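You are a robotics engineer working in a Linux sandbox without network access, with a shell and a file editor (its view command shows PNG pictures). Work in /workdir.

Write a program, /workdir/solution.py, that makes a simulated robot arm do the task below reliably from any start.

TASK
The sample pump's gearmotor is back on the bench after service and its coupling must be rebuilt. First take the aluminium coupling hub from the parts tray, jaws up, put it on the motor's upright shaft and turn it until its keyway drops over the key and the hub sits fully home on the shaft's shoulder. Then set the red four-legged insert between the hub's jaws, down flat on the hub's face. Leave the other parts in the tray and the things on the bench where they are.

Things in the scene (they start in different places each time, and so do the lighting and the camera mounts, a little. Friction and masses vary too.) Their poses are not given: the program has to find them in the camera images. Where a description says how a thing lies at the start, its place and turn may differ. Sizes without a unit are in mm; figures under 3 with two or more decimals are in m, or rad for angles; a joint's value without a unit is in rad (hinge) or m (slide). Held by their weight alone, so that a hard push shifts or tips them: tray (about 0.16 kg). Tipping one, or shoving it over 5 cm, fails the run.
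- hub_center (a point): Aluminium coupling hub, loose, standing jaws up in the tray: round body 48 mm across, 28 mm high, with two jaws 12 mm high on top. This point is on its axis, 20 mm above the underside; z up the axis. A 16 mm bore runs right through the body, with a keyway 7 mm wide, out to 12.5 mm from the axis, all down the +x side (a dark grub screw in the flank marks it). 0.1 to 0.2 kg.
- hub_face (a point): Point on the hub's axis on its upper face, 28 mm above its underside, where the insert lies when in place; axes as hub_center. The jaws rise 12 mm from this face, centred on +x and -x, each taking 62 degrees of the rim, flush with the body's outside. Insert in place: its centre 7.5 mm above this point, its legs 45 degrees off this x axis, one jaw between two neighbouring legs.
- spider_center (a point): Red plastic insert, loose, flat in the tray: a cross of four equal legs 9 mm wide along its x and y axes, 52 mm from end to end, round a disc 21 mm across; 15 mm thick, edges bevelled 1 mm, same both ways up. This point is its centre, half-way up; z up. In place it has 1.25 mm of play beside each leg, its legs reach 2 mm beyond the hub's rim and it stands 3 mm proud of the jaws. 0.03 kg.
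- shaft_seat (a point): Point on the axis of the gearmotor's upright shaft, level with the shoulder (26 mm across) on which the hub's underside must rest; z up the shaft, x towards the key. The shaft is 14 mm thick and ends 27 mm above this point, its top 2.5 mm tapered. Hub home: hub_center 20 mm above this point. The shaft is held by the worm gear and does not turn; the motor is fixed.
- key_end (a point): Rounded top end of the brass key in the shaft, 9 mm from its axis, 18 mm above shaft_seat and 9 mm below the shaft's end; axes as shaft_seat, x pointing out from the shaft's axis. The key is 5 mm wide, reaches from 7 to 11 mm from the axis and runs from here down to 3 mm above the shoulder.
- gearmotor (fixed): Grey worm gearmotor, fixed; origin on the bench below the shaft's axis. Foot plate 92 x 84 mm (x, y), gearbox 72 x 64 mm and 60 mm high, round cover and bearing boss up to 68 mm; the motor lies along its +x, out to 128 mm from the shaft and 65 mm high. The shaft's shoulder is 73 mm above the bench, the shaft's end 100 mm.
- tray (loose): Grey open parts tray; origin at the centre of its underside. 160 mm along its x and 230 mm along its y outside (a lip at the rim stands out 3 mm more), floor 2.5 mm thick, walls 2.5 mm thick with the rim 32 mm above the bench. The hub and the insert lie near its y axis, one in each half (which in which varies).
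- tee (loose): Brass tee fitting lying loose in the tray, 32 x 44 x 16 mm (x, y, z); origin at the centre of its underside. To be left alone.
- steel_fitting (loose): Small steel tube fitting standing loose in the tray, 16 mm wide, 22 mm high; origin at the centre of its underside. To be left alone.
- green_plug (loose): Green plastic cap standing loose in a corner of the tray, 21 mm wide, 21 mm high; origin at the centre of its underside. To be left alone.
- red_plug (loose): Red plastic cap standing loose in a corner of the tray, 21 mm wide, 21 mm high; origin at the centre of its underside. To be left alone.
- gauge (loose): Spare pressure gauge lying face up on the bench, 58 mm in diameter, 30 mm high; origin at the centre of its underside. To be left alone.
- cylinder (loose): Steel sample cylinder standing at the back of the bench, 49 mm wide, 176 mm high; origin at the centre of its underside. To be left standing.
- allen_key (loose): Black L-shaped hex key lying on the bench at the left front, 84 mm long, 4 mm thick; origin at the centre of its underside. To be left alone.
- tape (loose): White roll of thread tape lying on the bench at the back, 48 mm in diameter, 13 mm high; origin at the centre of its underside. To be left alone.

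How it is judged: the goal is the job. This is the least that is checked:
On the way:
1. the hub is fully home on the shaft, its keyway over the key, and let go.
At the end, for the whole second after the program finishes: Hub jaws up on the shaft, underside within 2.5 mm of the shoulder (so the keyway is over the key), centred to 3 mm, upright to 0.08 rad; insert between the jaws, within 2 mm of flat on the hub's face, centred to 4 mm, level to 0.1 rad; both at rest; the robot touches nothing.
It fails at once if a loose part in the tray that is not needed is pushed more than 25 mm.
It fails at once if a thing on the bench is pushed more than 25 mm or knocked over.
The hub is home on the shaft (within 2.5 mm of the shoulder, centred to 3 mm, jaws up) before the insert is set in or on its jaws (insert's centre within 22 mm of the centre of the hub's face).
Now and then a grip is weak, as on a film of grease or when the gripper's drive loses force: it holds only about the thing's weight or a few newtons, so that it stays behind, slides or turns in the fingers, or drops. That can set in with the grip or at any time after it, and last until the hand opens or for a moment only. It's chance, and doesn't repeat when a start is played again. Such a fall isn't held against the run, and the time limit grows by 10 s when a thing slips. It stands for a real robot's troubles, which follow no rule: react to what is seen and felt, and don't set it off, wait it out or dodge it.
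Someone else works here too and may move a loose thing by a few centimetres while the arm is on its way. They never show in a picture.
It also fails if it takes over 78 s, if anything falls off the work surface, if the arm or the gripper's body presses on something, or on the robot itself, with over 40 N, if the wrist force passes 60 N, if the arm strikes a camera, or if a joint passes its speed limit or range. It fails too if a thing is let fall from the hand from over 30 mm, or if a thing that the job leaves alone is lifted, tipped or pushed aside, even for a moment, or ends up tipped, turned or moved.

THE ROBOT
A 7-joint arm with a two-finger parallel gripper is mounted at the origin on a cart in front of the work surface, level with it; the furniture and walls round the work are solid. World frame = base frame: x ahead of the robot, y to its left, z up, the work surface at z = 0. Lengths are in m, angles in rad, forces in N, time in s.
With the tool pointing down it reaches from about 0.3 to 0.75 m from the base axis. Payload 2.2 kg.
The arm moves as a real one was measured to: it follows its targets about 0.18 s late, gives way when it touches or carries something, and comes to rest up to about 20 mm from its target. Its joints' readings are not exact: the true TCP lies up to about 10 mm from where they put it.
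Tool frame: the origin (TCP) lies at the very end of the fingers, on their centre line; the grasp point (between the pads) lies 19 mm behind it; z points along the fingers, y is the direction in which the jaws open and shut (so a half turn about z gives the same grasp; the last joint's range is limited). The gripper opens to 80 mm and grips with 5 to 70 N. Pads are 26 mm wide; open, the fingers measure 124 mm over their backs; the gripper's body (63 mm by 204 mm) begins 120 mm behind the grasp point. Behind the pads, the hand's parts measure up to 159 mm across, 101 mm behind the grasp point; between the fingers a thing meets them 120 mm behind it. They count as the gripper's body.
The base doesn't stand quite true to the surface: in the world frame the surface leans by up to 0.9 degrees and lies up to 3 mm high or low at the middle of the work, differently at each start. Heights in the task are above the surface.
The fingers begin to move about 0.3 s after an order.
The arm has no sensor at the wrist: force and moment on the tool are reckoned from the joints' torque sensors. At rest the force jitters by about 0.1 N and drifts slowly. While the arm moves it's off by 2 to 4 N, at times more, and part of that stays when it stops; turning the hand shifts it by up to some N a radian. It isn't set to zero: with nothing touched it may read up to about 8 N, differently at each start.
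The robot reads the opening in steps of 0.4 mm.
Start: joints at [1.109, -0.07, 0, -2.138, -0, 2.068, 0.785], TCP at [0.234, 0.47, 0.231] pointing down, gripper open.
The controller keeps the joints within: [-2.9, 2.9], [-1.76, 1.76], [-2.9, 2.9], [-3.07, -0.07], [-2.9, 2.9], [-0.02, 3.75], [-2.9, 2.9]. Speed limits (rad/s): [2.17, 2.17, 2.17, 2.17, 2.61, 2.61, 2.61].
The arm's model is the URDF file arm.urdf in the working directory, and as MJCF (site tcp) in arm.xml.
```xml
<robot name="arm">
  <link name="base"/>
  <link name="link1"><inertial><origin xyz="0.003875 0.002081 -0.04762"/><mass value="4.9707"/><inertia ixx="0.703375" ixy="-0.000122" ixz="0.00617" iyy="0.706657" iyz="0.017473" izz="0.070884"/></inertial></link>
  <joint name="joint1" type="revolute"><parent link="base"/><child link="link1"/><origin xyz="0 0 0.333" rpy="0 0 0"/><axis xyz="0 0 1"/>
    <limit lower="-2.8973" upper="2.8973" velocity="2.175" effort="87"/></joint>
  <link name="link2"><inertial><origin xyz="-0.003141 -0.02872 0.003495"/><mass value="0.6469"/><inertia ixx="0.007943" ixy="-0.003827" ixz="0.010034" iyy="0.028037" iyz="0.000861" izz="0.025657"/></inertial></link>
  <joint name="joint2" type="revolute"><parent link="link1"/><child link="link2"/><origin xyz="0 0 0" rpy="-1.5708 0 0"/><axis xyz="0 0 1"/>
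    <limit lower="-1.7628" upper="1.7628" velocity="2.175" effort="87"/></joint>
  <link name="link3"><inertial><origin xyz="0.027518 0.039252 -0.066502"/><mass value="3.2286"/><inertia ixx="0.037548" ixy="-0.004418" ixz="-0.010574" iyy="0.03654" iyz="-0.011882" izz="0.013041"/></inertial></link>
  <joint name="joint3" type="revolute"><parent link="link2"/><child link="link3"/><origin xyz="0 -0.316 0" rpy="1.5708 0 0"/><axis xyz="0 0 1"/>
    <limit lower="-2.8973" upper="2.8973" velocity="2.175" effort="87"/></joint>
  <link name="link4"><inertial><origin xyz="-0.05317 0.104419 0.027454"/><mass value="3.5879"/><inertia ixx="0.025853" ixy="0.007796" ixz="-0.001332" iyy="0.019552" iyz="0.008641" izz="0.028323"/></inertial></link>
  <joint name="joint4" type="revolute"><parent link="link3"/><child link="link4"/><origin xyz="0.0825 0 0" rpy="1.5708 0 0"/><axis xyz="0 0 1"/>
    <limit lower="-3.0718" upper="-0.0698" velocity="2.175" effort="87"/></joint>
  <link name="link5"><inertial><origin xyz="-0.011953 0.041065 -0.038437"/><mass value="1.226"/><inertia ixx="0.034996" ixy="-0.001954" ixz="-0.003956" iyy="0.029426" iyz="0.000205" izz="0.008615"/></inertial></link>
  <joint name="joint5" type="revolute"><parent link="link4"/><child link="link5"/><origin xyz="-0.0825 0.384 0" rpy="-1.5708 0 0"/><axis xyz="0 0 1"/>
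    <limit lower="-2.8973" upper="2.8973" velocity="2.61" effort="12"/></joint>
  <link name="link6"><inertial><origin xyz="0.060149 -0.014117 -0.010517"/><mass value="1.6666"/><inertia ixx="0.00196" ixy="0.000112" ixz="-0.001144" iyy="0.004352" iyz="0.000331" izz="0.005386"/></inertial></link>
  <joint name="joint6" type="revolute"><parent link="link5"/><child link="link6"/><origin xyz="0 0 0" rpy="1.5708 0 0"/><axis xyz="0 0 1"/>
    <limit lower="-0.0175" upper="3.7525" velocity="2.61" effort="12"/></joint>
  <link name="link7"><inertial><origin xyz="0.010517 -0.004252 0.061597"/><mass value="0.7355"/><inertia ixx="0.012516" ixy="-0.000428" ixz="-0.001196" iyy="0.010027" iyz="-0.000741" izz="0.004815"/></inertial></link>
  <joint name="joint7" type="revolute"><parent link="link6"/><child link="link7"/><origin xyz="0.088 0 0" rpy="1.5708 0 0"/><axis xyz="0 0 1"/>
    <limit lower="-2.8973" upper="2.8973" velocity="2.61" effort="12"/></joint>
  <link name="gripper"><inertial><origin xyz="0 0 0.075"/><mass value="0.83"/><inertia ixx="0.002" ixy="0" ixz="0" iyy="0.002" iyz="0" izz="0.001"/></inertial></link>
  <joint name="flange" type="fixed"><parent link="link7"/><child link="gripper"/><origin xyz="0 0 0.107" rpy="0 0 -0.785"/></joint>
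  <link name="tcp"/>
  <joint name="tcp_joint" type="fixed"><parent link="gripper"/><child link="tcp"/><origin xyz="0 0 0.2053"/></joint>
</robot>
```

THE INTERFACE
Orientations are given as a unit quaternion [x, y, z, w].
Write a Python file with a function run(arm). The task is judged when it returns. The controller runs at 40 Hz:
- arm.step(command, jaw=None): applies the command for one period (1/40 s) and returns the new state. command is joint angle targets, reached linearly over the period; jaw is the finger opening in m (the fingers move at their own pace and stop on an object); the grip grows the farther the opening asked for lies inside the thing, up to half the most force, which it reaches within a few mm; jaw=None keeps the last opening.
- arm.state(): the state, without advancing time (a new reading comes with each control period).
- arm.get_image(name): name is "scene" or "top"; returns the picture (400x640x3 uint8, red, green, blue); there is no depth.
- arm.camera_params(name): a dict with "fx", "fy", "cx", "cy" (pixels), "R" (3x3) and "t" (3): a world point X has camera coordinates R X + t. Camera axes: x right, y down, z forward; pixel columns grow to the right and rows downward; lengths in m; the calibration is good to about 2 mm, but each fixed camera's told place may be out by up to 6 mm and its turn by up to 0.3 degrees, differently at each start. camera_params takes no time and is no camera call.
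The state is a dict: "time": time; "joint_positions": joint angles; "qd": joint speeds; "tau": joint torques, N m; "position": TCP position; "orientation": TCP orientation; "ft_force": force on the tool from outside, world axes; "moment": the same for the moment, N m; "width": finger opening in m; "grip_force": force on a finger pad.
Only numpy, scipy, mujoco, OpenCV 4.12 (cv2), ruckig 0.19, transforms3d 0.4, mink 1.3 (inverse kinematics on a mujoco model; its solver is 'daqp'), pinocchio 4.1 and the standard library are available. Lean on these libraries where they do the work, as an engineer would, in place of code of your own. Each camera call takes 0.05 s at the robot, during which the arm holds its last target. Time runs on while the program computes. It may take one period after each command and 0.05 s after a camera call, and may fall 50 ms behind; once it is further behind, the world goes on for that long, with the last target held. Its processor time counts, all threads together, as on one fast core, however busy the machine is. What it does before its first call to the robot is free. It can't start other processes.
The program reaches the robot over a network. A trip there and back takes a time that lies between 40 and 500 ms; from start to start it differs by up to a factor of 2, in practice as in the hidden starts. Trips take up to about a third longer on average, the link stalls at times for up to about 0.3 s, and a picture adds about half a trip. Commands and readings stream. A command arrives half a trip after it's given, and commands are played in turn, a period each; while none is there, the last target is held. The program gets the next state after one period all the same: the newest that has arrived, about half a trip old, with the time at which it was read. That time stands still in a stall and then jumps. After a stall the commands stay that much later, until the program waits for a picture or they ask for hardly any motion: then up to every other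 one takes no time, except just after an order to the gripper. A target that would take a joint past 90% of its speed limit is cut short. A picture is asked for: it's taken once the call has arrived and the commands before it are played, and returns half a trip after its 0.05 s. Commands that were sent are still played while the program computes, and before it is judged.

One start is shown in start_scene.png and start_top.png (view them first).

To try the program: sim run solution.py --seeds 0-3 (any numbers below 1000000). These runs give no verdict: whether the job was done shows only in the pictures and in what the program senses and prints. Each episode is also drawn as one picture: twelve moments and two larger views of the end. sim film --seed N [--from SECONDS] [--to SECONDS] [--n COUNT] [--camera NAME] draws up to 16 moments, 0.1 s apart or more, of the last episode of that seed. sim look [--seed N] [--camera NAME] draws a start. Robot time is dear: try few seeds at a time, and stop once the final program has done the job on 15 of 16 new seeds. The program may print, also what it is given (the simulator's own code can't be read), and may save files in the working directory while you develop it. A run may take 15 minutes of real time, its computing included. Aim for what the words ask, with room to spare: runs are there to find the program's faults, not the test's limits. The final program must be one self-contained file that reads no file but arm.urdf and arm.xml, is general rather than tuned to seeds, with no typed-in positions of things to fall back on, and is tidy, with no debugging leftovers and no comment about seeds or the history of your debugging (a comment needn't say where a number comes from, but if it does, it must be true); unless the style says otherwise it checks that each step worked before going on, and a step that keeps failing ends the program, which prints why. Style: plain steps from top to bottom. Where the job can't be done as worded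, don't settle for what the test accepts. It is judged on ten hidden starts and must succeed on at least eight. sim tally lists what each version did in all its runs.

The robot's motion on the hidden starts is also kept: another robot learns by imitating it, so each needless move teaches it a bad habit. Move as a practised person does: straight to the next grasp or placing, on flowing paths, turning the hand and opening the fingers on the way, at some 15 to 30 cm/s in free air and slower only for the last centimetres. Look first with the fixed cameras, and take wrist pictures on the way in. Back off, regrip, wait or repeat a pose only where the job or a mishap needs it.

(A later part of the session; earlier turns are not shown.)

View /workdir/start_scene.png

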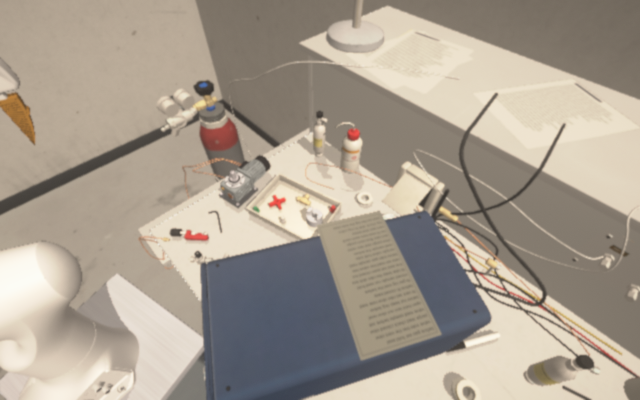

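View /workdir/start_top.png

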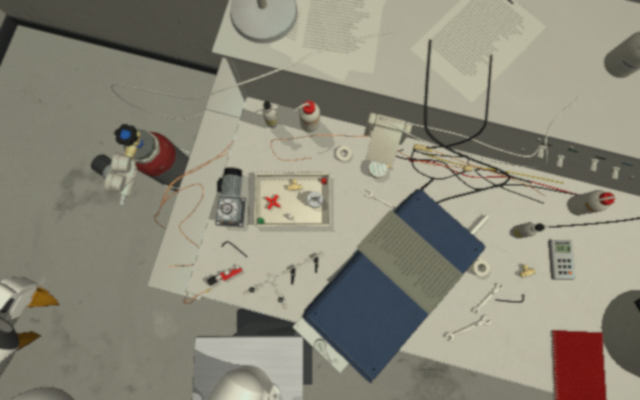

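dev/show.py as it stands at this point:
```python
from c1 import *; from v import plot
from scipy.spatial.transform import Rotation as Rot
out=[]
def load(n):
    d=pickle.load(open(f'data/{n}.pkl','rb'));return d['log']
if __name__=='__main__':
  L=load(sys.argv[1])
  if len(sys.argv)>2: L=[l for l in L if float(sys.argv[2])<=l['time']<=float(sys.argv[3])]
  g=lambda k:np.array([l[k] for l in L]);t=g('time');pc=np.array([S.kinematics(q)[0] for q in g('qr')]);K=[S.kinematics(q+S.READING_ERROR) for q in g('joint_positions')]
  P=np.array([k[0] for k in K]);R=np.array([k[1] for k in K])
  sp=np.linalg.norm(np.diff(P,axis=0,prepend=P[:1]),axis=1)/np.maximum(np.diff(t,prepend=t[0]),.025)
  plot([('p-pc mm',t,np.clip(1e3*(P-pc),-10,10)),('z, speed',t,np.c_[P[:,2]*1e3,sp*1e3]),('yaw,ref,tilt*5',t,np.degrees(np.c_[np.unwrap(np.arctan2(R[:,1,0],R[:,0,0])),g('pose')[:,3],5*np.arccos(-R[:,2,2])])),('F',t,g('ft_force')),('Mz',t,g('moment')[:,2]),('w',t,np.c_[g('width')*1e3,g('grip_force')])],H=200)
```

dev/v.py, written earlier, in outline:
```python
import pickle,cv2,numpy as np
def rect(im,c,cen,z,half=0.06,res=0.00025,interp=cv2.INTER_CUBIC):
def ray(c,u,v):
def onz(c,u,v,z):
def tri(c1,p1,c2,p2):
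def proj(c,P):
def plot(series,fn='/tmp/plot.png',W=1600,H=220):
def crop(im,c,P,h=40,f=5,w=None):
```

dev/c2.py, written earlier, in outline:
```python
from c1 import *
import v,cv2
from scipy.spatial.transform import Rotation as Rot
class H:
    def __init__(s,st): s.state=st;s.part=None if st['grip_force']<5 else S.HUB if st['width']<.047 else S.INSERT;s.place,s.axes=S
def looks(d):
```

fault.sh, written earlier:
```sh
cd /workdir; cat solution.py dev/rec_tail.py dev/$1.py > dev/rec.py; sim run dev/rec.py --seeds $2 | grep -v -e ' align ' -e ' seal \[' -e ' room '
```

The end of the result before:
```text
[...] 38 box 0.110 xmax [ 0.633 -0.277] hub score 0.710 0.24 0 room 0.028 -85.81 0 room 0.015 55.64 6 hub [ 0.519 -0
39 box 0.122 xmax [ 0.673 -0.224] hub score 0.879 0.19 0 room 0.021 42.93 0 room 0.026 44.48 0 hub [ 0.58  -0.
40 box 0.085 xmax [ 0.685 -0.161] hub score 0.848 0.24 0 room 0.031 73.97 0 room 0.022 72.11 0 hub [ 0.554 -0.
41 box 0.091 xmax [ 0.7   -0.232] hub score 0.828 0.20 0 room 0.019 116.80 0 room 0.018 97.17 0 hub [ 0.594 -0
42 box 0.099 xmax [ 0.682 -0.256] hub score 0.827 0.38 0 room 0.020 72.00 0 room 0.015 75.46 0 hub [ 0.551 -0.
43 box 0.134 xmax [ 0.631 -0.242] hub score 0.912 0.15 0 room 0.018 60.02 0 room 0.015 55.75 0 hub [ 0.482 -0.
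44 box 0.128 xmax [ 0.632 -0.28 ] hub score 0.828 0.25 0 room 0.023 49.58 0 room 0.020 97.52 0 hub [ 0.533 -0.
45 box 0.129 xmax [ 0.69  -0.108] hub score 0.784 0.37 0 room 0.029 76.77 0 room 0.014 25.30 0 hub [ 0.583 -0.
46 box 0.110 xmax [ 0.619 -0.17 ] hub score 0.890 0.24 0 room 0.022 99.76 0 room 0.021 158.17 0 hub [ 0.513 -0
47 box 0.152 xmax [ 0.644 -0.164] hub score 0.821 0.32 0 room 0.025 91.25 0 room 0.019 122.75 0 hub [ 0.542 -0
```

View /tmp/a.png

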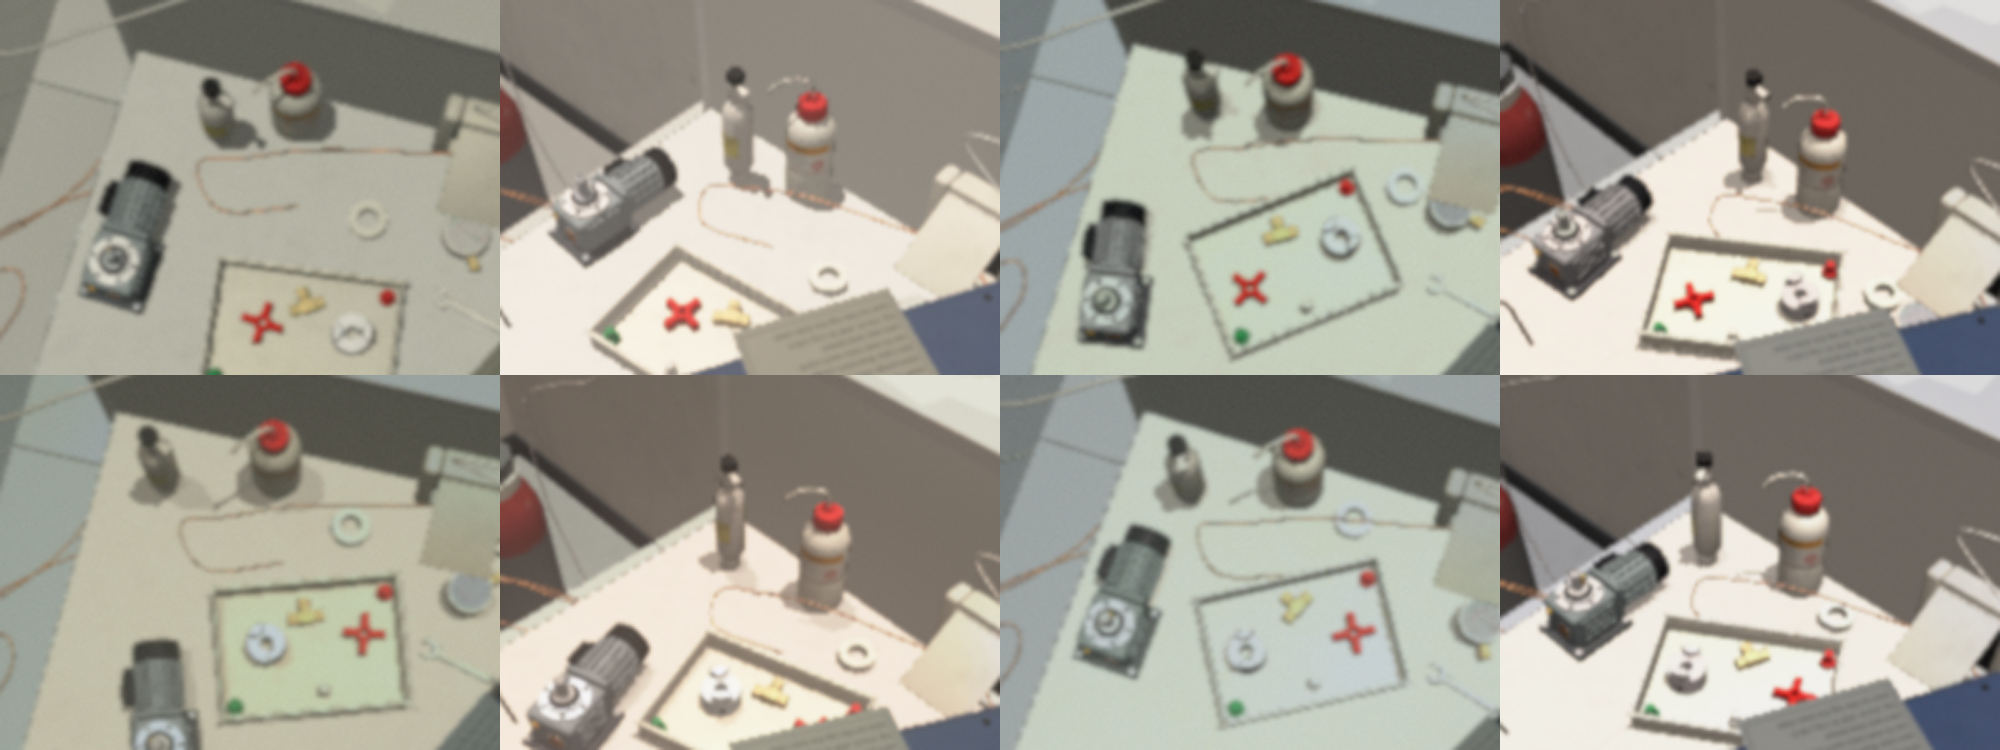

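```bash
cd /workdir && sed -i "s/ -e ' room '//" dev/fault.sh && cat > dev/fc.py <<'E'

_h=Job.fit_hub
def fit_hub(j):
    _h(j);j.key_yaw+=.25;h=j.seen[INSERT];j.seen[INSERT]=h._replace(pixel=h.pixel+[-7,0])
Job.fit_hub=fit_hub
E
cat > dev/fd.py <<'E'

# each part is let go once during its carry; the program is not told
_st=Hand.step;DONE={}
def step(s,pose,correct='all'):
    p=s.part
    if p is not None and p not in DONE and pose[2]>(.02 if p is HUB else .135): DONE[p]=0
    if p in DONE and DONE[p]<(8 if p is HUB else 14):
        DONE[p]+=1;j=s.jaw;s.jaw=.06;_st(s,pose,correct);s.jaw=j
    else: _st(s,pose,correct)
Hand.step=step
E
sh dev/fault.sh fc 15; sh dev/fault.sh fd 16
```

```text
seed 15: ran (49.76 s, 1.39 s of it while the program computed)
  peaks (forces smoothed over 0.04 s; joint_speed as a share of its limit): {'wrist_N': 10.99, 'joint_speed': 0.82}
  printed:
    0.7 hub score 0.65594923 0.20324808
    1.0 survey [0.6059 0.0327 0.068 ] 335.0 192.06694219796665 [ 0.5892 -0.1299  0.0025] [ 0.622  -0.2591  0.0025]
    1.0 room 0.018148722543970493 129.9707321660246 0.0
    4.8 hub there 0.66951513 0.66951513
    6.8 grip hub [ 0.0001 -0.      0.0102] 0.015124209237626945 0.0024630057735653896
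    7.2 Trying again: the grip on the hub gave way.
    8.9 Trying again: the grip on the hub is weak.
    10.2 Trying again: the grip on the hub is weak.
    11.4 Trying again: the grip on the hub is weak.
    12.0 Trying again: the fingers got no firm grip on the hub.
    14.9 hub again 0.6787927 0.65594923
    15.2 room 0.027264243576444712 95.80577141665776 0.0
    20.0 grip hub [-0.0001 -0.      0.0098] 0.01460618161448285 0.002317226348216732
    22.1 Trying again: the grip on the hub gave way.
    32.2 sunk -0.0017691151279837225
    32.2 home -0.0017691151279837225 [ 0.0012 -0.0031 -0.0348] False -0.11379442483695078
    32.4 insert [ 0.6215 -0.2599  0.0048] [ 0.6215 -0.2598  0.0048  0.2407]
    32.9 seal contrast 0.019738913
    32.9 room 0.01655227735130217 -76.209337737676 0.0
    35.2 insert [ 0.6205 -0.2382  0.0048] [ 0.6217 -0.2597  0.0048  0.2407]
    35.2 room 0.01835109471429628 -76.20826837955416 0.0
    37.1 touch -0.004429909654420264 -0.002112683306203532 0.007426096276103772
    37.8 grip insert [0.0002 0.     0.0006] 0.0016791132678417031 -0.0014126833062035318
    40.3 held 0.04752 19.24942495767027 [0.0002 0.     0.0006] [ 0.0044  0.0024 -0.0029] 1.2673054746146133 [array([120.3562]), array([192.0528])]
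    42.3 sunk 0.005405900244893361 [ 0.0022 -0.0001 -0.0106]
    46.8 felt 0.00010047639111991635 [ 0.0015 -0.0041 -0.0159] -10.872559732863476
    48.4 final [-0.0001 -0.0022  0.    ] -0.0014256479289812512 -20.971134262025004 [186.0511]
    48.4 The hub is home on the shaft and the insert lies between its jaws.
    saved r_d44c_0
seed 15 drawn, picture: /workdir/pics/film_31_15.png
1 run
seed 16: ran (12.34 s, 0.88 s of it while the program computed)
  peaks (forces smoothed over 0.04 s; joint_speed as a share of its limit): {'wrist_N': 2.67, 'joint_speed': 0.58}
  printed:
    0.7 hub score 0.7539595 0.39043105
    1.0 survey [0.5493 0.0425 0.068 ] 40.0 238.12365156679948 [ 0.6371 -0.2407  0.0025] [ 0.5746 -0.1273  0.0025]
    1.0 room 0.024590996737602084 113.10862410208468 0.0
    5.1 hub there 0.7699309 0.7699309
    7.1 grip hub [-0.0003  0.      0.0094] 0.015536662908938625 0.00364886446494455
    7.8 Trying again: the grip on the hub gave way.
    11.0 hub again 0.3856779 0.7539595
    11.0 Stopped: the hub is not to be seen standing anywhere.
    saved r_e827_0
seed 16 drawn, picture: /workdir/pics/film_32_16.png
1 run
```

```bash
cd /workdir/dev && python show.py r_d44c_0 6 49; python - <<'E'
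from v import *
d=pickle.load(open('../data/r_e827_0.pkl','rb'));P=[p for p in d['pics'] if p['name']=='top']
T=[crop(p['im'],d['cam']['top'],[.6,-.2,0],45,6) for p in(P[0],P[-1])]
d=pickle.load(open('../data/r_d44c_0.pkl','rb'))
for p in d['pics']:
    if 40<p['st']['time']<40.4 : T.append(cv2.resize(crop(p['im'],d['cam'][p['name']],p['st']['position'],22,12),T[0].shape[:2]))
grid(T,2)
E
```

View /tmp/plot.png

View /tmp/a.png

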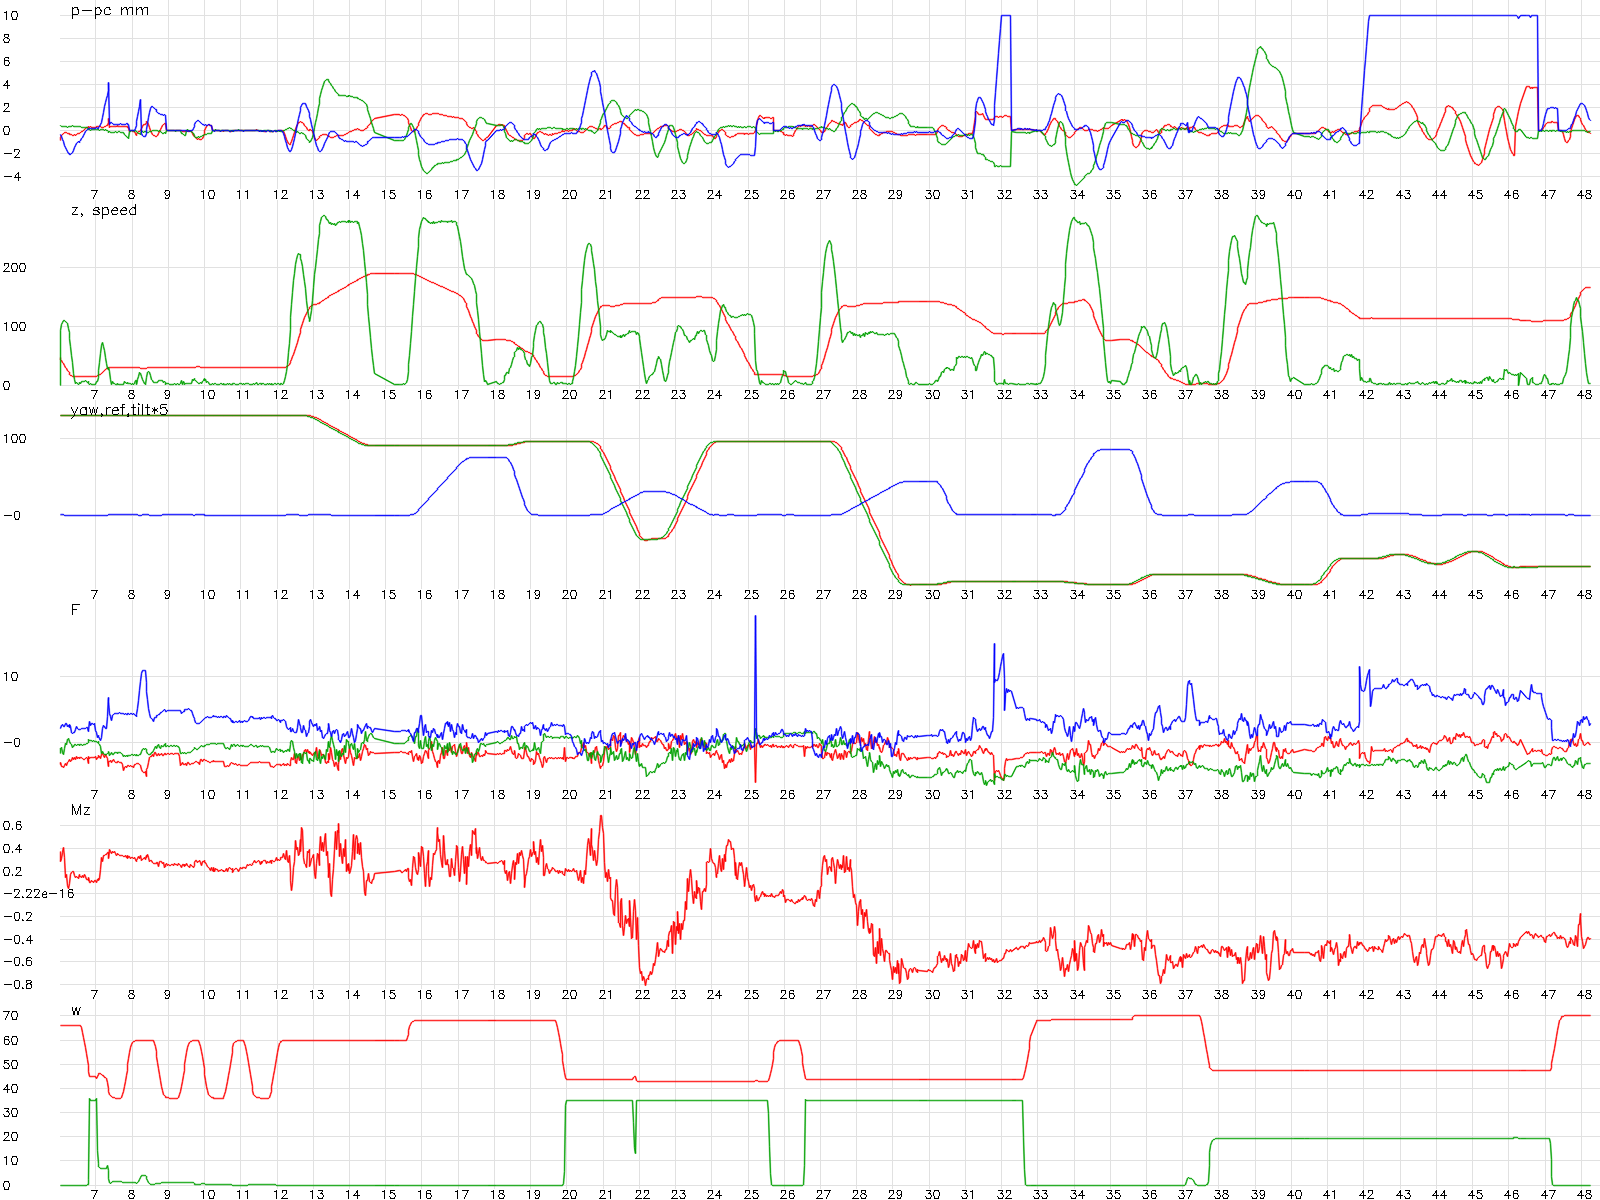

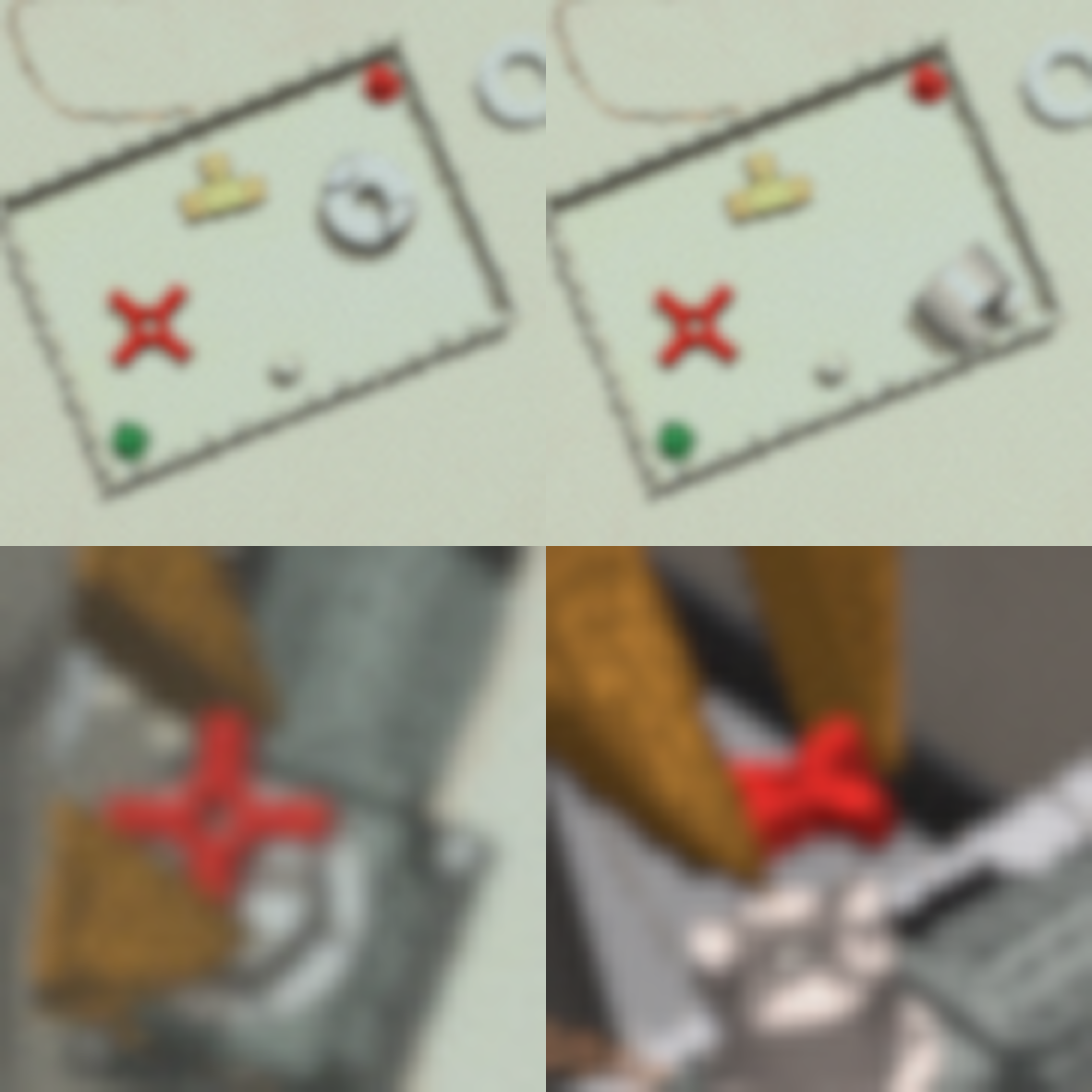

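```bash
cd /workdir/dev && cat > c3.py <<'E'
import os;os.environ['OPENBLAS_NUM_THREADS']='1'
from c2 import *
from multiprocessing import Pool
F=['0062_0','f71b_0','dc74_0','691e_0','691e_1','fbf0_0','f69d_0','0e09_2','edea_0','72f4_0','91ac_0','8a2c_0','8db0_0','30af_1','8c89_0','d76b_0','b909_0','d44c_0','674e_1']
def prep(f):
    d=pickle.load(open(f'data/r_{f}.pkl','rb'));t,c=cams(d);P=d['pics'];t.image=P[0]['im'].astype('f');c.image=[p for p in P if p['name']=='scene'][0]['im'].astype('f')
    px=S.find_shaft(t,c)[0];L=d['log'];jaw=np.array([l['jaw'] for l in L]);gf=np.array([l['grip_force'] for l in L]);z=np.array([l['position'][2] for l in L])
    rel=[k for k in range(1,len(L)) if jaw[k]>.06 and jaw[k-1]<.04 and z[k]>.06][0];g=[k for k in range(1,rel) if gf[k]>25 and gf[k-1]<=25 and z[k]<.04][-1]+1
    gp=H(L[g]);x=S.measure_hub(t,S.peak(S.hub_scores(t,S.window(gp.place,.02),.0025),S.window(gp.place,.02))[0],.0025)
    if f=='d44c_0':
        t.image=[p for p in P if p['name']=='top' and 14<p['st']['time']<15.3][0]['im'].astype('f');x=S.measure_hub(t,x,.0025)
    return dict(f=f,cam=d['cam'],first=P[0],px=px,hub=t.project(x[:3]+[0,0,.028]),g=L[g],rel=L[rel-1],looks=[(a,b) for a,b in looks(d) if a['k']<rel],gk=g)
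def ev(D,par):
    S.FINGER_END,S.FINGER_HALF,drift=par;t,c=cams(D);t.image=D['first']['im'].astype('f');t.align(H(D['first']['st']),0);t.doubt+=np.eye(2)
    for a,b in D['looks']:
        for cam,p in((t,a),(c,b)): cam.image=p['im'].astype('f');cam.align(H(p['st']),drift)
        seal=S.triangulate((t,c),D['px'])
        if a['k']<D['gk']: bench=(seal[2]-S.SEAL)/2;hub=t.point(D['hub'],bench+.0305)-[0,0,.028]
    g,r=H(D['g']),H(D['rel']);o=g.axes.T@(hub-g.place);y=o[1];o=o*[1,0,1];yaw=lambda h:np.degrees(np.arctan2(h.axes[1,0],h.axes[0,0]))
    return np.r_[1e3*(r.place+r.axes@o-seal-[0,0,.005]),yaw(g),yaw(r),1e3*y]
def one(par): return np.array([ev(D,par) for D in DD])
if __name__=='__main__':
    if not os.path.exists('/tmp/dd.pkl'): pickle.dump(Pool(4).map(prep,F),open('/tmp/dd.pkl','wb'))
    DD=pickle.load(open('/tmp/dd.pkl','rb'))
    for f,r in zip(F,one((4.5,12.7,.35))): print(f,r)
    ps=[(e,h,d) for e in(4.5,3,1.5) for h in(12,12.7,13.4) for d in(.35,.15)]
    for p,R in zip(ps,Pool(4).map(one,ps)): print(p,R[:,:3].mean(0),R[:,:3].std(0),'max',np.hypot(R[:,0]-1,R[:,1]).max().round(1))
E
python c3.py
```

```text
0062_0 [ -0.92  -2.45   0.98  65.61 -96.78  -1.82]
f71b_0 [  1.64  -5.75  -4.75  70.64  88.84 -14.26]
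dc74_0 [ 3.23  1.08 -1.77 99.34 89.68 -0.34]
691e_0 [  -6.7    -3.63    1.15   63.2  -178.06   -3.15]
691e_1 [  -4.86   -3.48    1.11   63.68 -178.9    -1.09]
fbf0_0 [ 2.99  0.83 -3.87 99.66 72.37 -2.12]
f69d_0 [ -0.95  -1.97   0.61 -92.41  40.58   2.93]
0e09_2 [ 15.51  -9.64  -4.67  24.55 150.   -28.6 ]
edea_0 [  9.04  18.64  -2.58  92.43  69.88 -27.9 ]
72f4_0 [ 0.14  1.33 -1.04 89.57 93.57  0.29]
91ac_0 [  2.91 -12.68  -1.48  39.76 -84.77  -4.22]
8a2c_0 [ -0.86  -2.    -2.62 124.36 -78.42 -16.96]
8db0_0 [-24.21  -1.89  -2.32  90.32   1.44  17.73]
30af_1 [ 2.96 -0.46 -2.06 90.77  6.82  0.03]
8c89_0 [  3.62   0.67  -4.4   82.85  31.72 -10.03]
d76b_0 [ -0.86  25.19  -3.38  60.45 -84.34  -6.63]
b909_0 [  1.42  -3.5   -4.11  84.46 -75.75  -0.18]
d44c_0 [  1.51  -2.9   -2.3   95.83 -85.63  -0.56]
674e_1 [ 1.87 -0.93 -1.95 88.96 -1.57  1.07]
(4.5, 12, 0.35) [ 0.31 -0.73 -2.33] [7.32 8.46 1.76] max 24.8
(4.5, 12, 0.15) [ 0.18 -0.8  -2.14] [7.29 8.51 1.87] max 24.9
(4.5, 12.7, 0.35) [ 0.39 -0.19 -2.08] [7.39 8.39 1.89] max 25.3
(4.5, 12.7, 0.15) [ 0.29 -0.23 -2.  ] [7.37 8.44 1.89] max 25.4
(4.5, 13.4, 0.35) [ 0.48  0.44 -1.94] [7.44 8.38 2.02] max 26.5
(4.5, 13.4, 0.15) [ 0.37  0.39 -1.9 ] [7.43 8.44 1.96] max 26.5
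(3, 12, 0.35) [ 0.27 -0.48 -1.55] [7.34 8.42 1.74] max 25.3
(3, 12, 0.15) [ 0.15 -0.56 -1.35] [7.29 8.47 1.82] max 25.3
(3, 12.7, 0.35) [ 0.33  0.06 -1.24] [7.38 8.37 1.83] max 25.9
(3, 12.7, 0.15) [ 0.19 -0.   -1.12] [7.38 8.43 1.88] max 26.0
(3, 13.4, 0.35) [ 0.37  0.63 -1.06] [7.5  8.39 2.03] max 27.2
(3, 13.4, 0.15) [ 0.26  0.58 -1.02] [7.49 8.44 2.  ] max 27.2
(1.5, 12, 0.35) [ 0.17 -0.3  -0.58] [7.32 8.39 1.7 ] max 25.8
(1.5, 12, 0.15) [ 0.05 -0.35 -0.47] [7.31 8.44 1.8 ] max 26.0
(1.5, 12.7, 0.35) [ 0.24  0.27 -0.34] [7.42 8.39 1.83] max 26.7
(1.5, 12.7, 0.15) [ 0.11  0.21 -0.27] [7.4  8.43 1.85] max 26.7
(1.5, 13.4, 0.35) [ 0.3   0.83 -0.17] [7.58 8.41 1.99] max 27.9
(1.5, 13.4, 0.15) [ 0.15  0.78 -0.15] [7.54 8.49 2.  ] max 27.9
```

```bash
cd /workdir/dev && sed -i 's/S.peak(S.hub_scores(t,S.window(gp.place,.02),.0025),S.window(gp.place,.02))/S.peak(S.hub_scores(t,S.window(gp.place,.1),.0025)*(S.distance(S.window(gp.place,.1),gp.place)<.025),S.window(gp.place,.1))/; s/for e in(4.5,3,1.5) for h in(12,12.7,13.4) for d in(.35,.15)/for e in(4.5,3,1.5) for h in(12.7,13.4,14.1) for d in(.35,.15)/' c3.py; rm /tmp/dd.pkl; python c3.py
```

```text
0062_0 [ -0.93  -2.47   0.98  65.61 -96.78  -1.83]
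f71b_0 [ 1.78  1.31 -4.74 70.64 88.84 -3.  ]
dc74_0 [ 3.23  1.03 -1.77 99.34 89.68 -0.29]
691e_0 [  -6.48   -3.62    1.15   63.2  -178.06   -2.9 ]
691e_1 [  -4.92   -3.48    1.11   63.68 -178.9    -1.06]
fbf0_0 [ 2.96  0.72 -3.87 99.66 72.37 -2.09]
f69d_0 [ -1.04  -2.04   0.61 -92.41  40.58   2.93]
0e09_2 [ -0.49  -0.4   -4.68  24.55 150.     0.16]
edea_0 [ 2.19 -0.06 -2.64 92.43 69.88  0.43]
72f4_0 [ 0.14  1.35 -1.04 89.57 93.57  0.31]
91ac_0 [  1.91  -1.77  -1.52  39.76 -84.77   0.55]
8a2c_0 [ -0.57  -3.43  -2.62 124.36 -78.42  -0.4 ]
8db0_0 [ 2.37 -1.22 -2.07 90.32  1.44  0.39]
30af_1 [ 2.88 -0.47 -2.06 90.77  6.82  0.08]
8c89_0 [ 2.77  0.14 -4.41 82.85 31.72 -0.61]
d76b_0 [  1.77  -1.27  -3.31  60.45 -84.34  -0.07]
b909_0 [  1.42  -3.5   -4.11  84.46 -75.75  -0.18]
d44c_0 [  1.51  -2.9   -2.3   95.83 -85.63  -0.56]
674e_1 [ 2.03 -0.94 -1.95 88.96 -1.57  0.9 ]
(4.5, 12.7, 0.35) [ 0.66 -1.21 -2.07] [2.56 1.66 1.88] max 8.3
(4.5, 12.7, 0.15) [ 0.56 -1.26 -1.99] [2.56 1.77 1.89] max 8.5
(4.5, 13.4, 0.35) [ 0.75 -0.59 -1.93] [2.25 1.28 2.02] max 7.3
(4.5, 13.4, 0.15) [ 0.64 -0.63 -1.89] [2.19 1.38 1.96] max 7.3
(4.5, 14.1, 0.35) [ 0.8   0.01 -1.67] [2.01 0.99 2.24] max 6.4
(4.5, 14.1, 0.15) [ 0.69 -0.03 -1.64] [1.94 1.1  2.13] max 6.4
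(3, 12.7, 0.35) [ 0.6  -0.96 -1.23] [2.31 1.4  1.83] max 7.7
(3, 12.7, 0.15) [ 0.46 -1.03 -1.1 ] [2.29 1.5  1.88] max 7.9
(3, 13.4, 0.35) [ 0.64 -0.4  -1.05] [2.06 1.1  2.02] max 6.9
(3, 13.4, 0.15) [ 0.52 -0.44 -1.01] [2.02 1.2  2.  ] max 7.0
(3, 14.1, 0.35) [ 0.71  0.2  -0.8 ] [1.85 0.97 2.28] max 5.9
(3, 14.1, 0.15) [ 0.58  0.17 -0.82] [1.77 1.08 2.15] max 5.8
(1.5, 12.7, 0.35) [ 0.5  -0.76 -0.32] [2.11 1.18 1.83] max 7.3
(1.5, 12.7, 0.15) [ 0.38 -0.82 -0.26] [2.09 1.28 1.85] max 7.4
(1.5, 13.4, 0.35) [ 0.57 -0.2  -0.16] [1.88 0.97 1.99] max 6.5
(1.5, 13.4, 0.15) [ 0.42 -0.24 -0.14] [1.78 1.05 1.99] max 6.4
(1.5, 14.1, 0.35) [0.62 0.44 0.09] [1.68 1.05 2.19] max 5.4
(1.5, 14.1, 0.15) [0.49 0.41 0.01] [1.62 1.13 2.11] max 5.4
```

```bash
cd /workdir/dev && cat > c4.py <<'E'
from c3 import *
import c3
DD=pickle.load(open('/tmp/dd.pkl','rb'));c3.DD=DD
T0=list(S.FINGER_THICK);site=S.MODEL.site_pos[0].copy();f0=S.finger
def run(p):
    e,h,dx,dy,th,inn=p;S.MODEL.site_pos[0]=site+[dx/1e3,dy/1e3,0];S.MODEL.site_sameframe[0]=0;S.FINGER_THICK=[t+th for t in T0]
    S.finger=lambda side,w:f0(side,w+inn/500)
    return np.array([ev(D,(e,h,.25)) for D in DD])
if __name__=='__main__':
    p=np.array([2.5,13.6,0,0,0,0]);p0=p.copy();st=np.array([1,.5,1,1,.5,.5]);sd=np.array([2,1,2,2,1,1])
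    res=lambda R:((R[:,:3]-[1,0,0])*[1,1,.6]).ravel()
    for it in range(3):
        Rs=Pool(4).map(run,[p]+[p+s*d for d in np.diag(st) for s in(1,-1)]);r=res(Rs[0]);print(p,Rs[0][:,:3].mean(0),Rs[0][:,:3].std(0))
        J=np.stack([(res(Rs[1+2*i])-res(Rs[2+2*i]))/2/st[i] for i in range(6)],1)
        p=p-np.linalg.solve(J.T@J+np.diag(1/sd**2),J.T@r+(p-p0)/sd**2)
    print(np.sqrt(np.diag(np.linalg.inv(J.T@J+np.diag(1/sd**2)))))
    for f,r in zip(F,Rs[0]): print(f,r)
E
python c4.py
```

```text
[ 2.5 13.6  0.   0.   0.   0. ] [ 0.58 -0.16 -0.72] [1.89 1.05 2.04]
[ 0.13 12.97 -1.3  -0.42 -0.13 -0.15] [0.72 0.25 0.16] [1.41 1.09 1.83]
[ 0.53 13.13 -1.16 -0.31 -0.19 -0.03] [0.69 0.23 0.02] [1.44 1.04 1.91]
[0.89 0.28 0.31 0.22 0.44 0.36]
0062_0 [  0.16   1.01   3.35  65.61 -96.78  -1.48]
f71b_0 [ 1.23 -0.37 -3.23 70.64 88.84 -2.82]
dc74_0 [ 3.17  0.25 -0.01 99.34 89.68 -0.8 ]
691e_0 [  -3.29   -1.79    3.42   63.2  -178.06   -2.35]
691e_1 [  -1.42   -1.65    2.91   63.68 -178.9    -0.25]
fbf0_0 [ 2.09  0.13 -1.67 99.66 72.37 -2.64]
f69d_0 [ -0.24  -1.18   2.02 -92.41  40.58   3.48]
0e09_2 [  1.4   -0.06  -2.13  24.55 150.     1.85]
edea_0 [ 1.47 -0.53 -0.95 92.43 69.88 -0.14]
72f4_0 [ 0.65  0.82  0.76 89.57 93.57  0.11]
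91ac_0 [  2.     0.78   1.52  39.76 -84.77   1.76]
8a2c_0 [ -0.58  -0.51  -0.53 124.36 -78.42  -2.19]
8db0_0 [ 0.19  0.94  0.02 90.32  1.44  0.19]
30af_1 [ 1.36  2.14 -1.7  90.77  6.82 -0.16]
8c89_0 [ 1.31  0.78 -2.43 82.85 31.72 -0.56]
d76b_0 [  1.81   2.01  -0.15  60.45 -84.34   0.41]
b909_0 [  1.24   0.5   -1.67  84.46 -75.75  -0.47]
d44c_0 [  1.4    0.13   0.57  95.83 -85.63  -0.95]
674e_1 [-0.78  0.99  0.35 88.96 -1.57  0.93]
```

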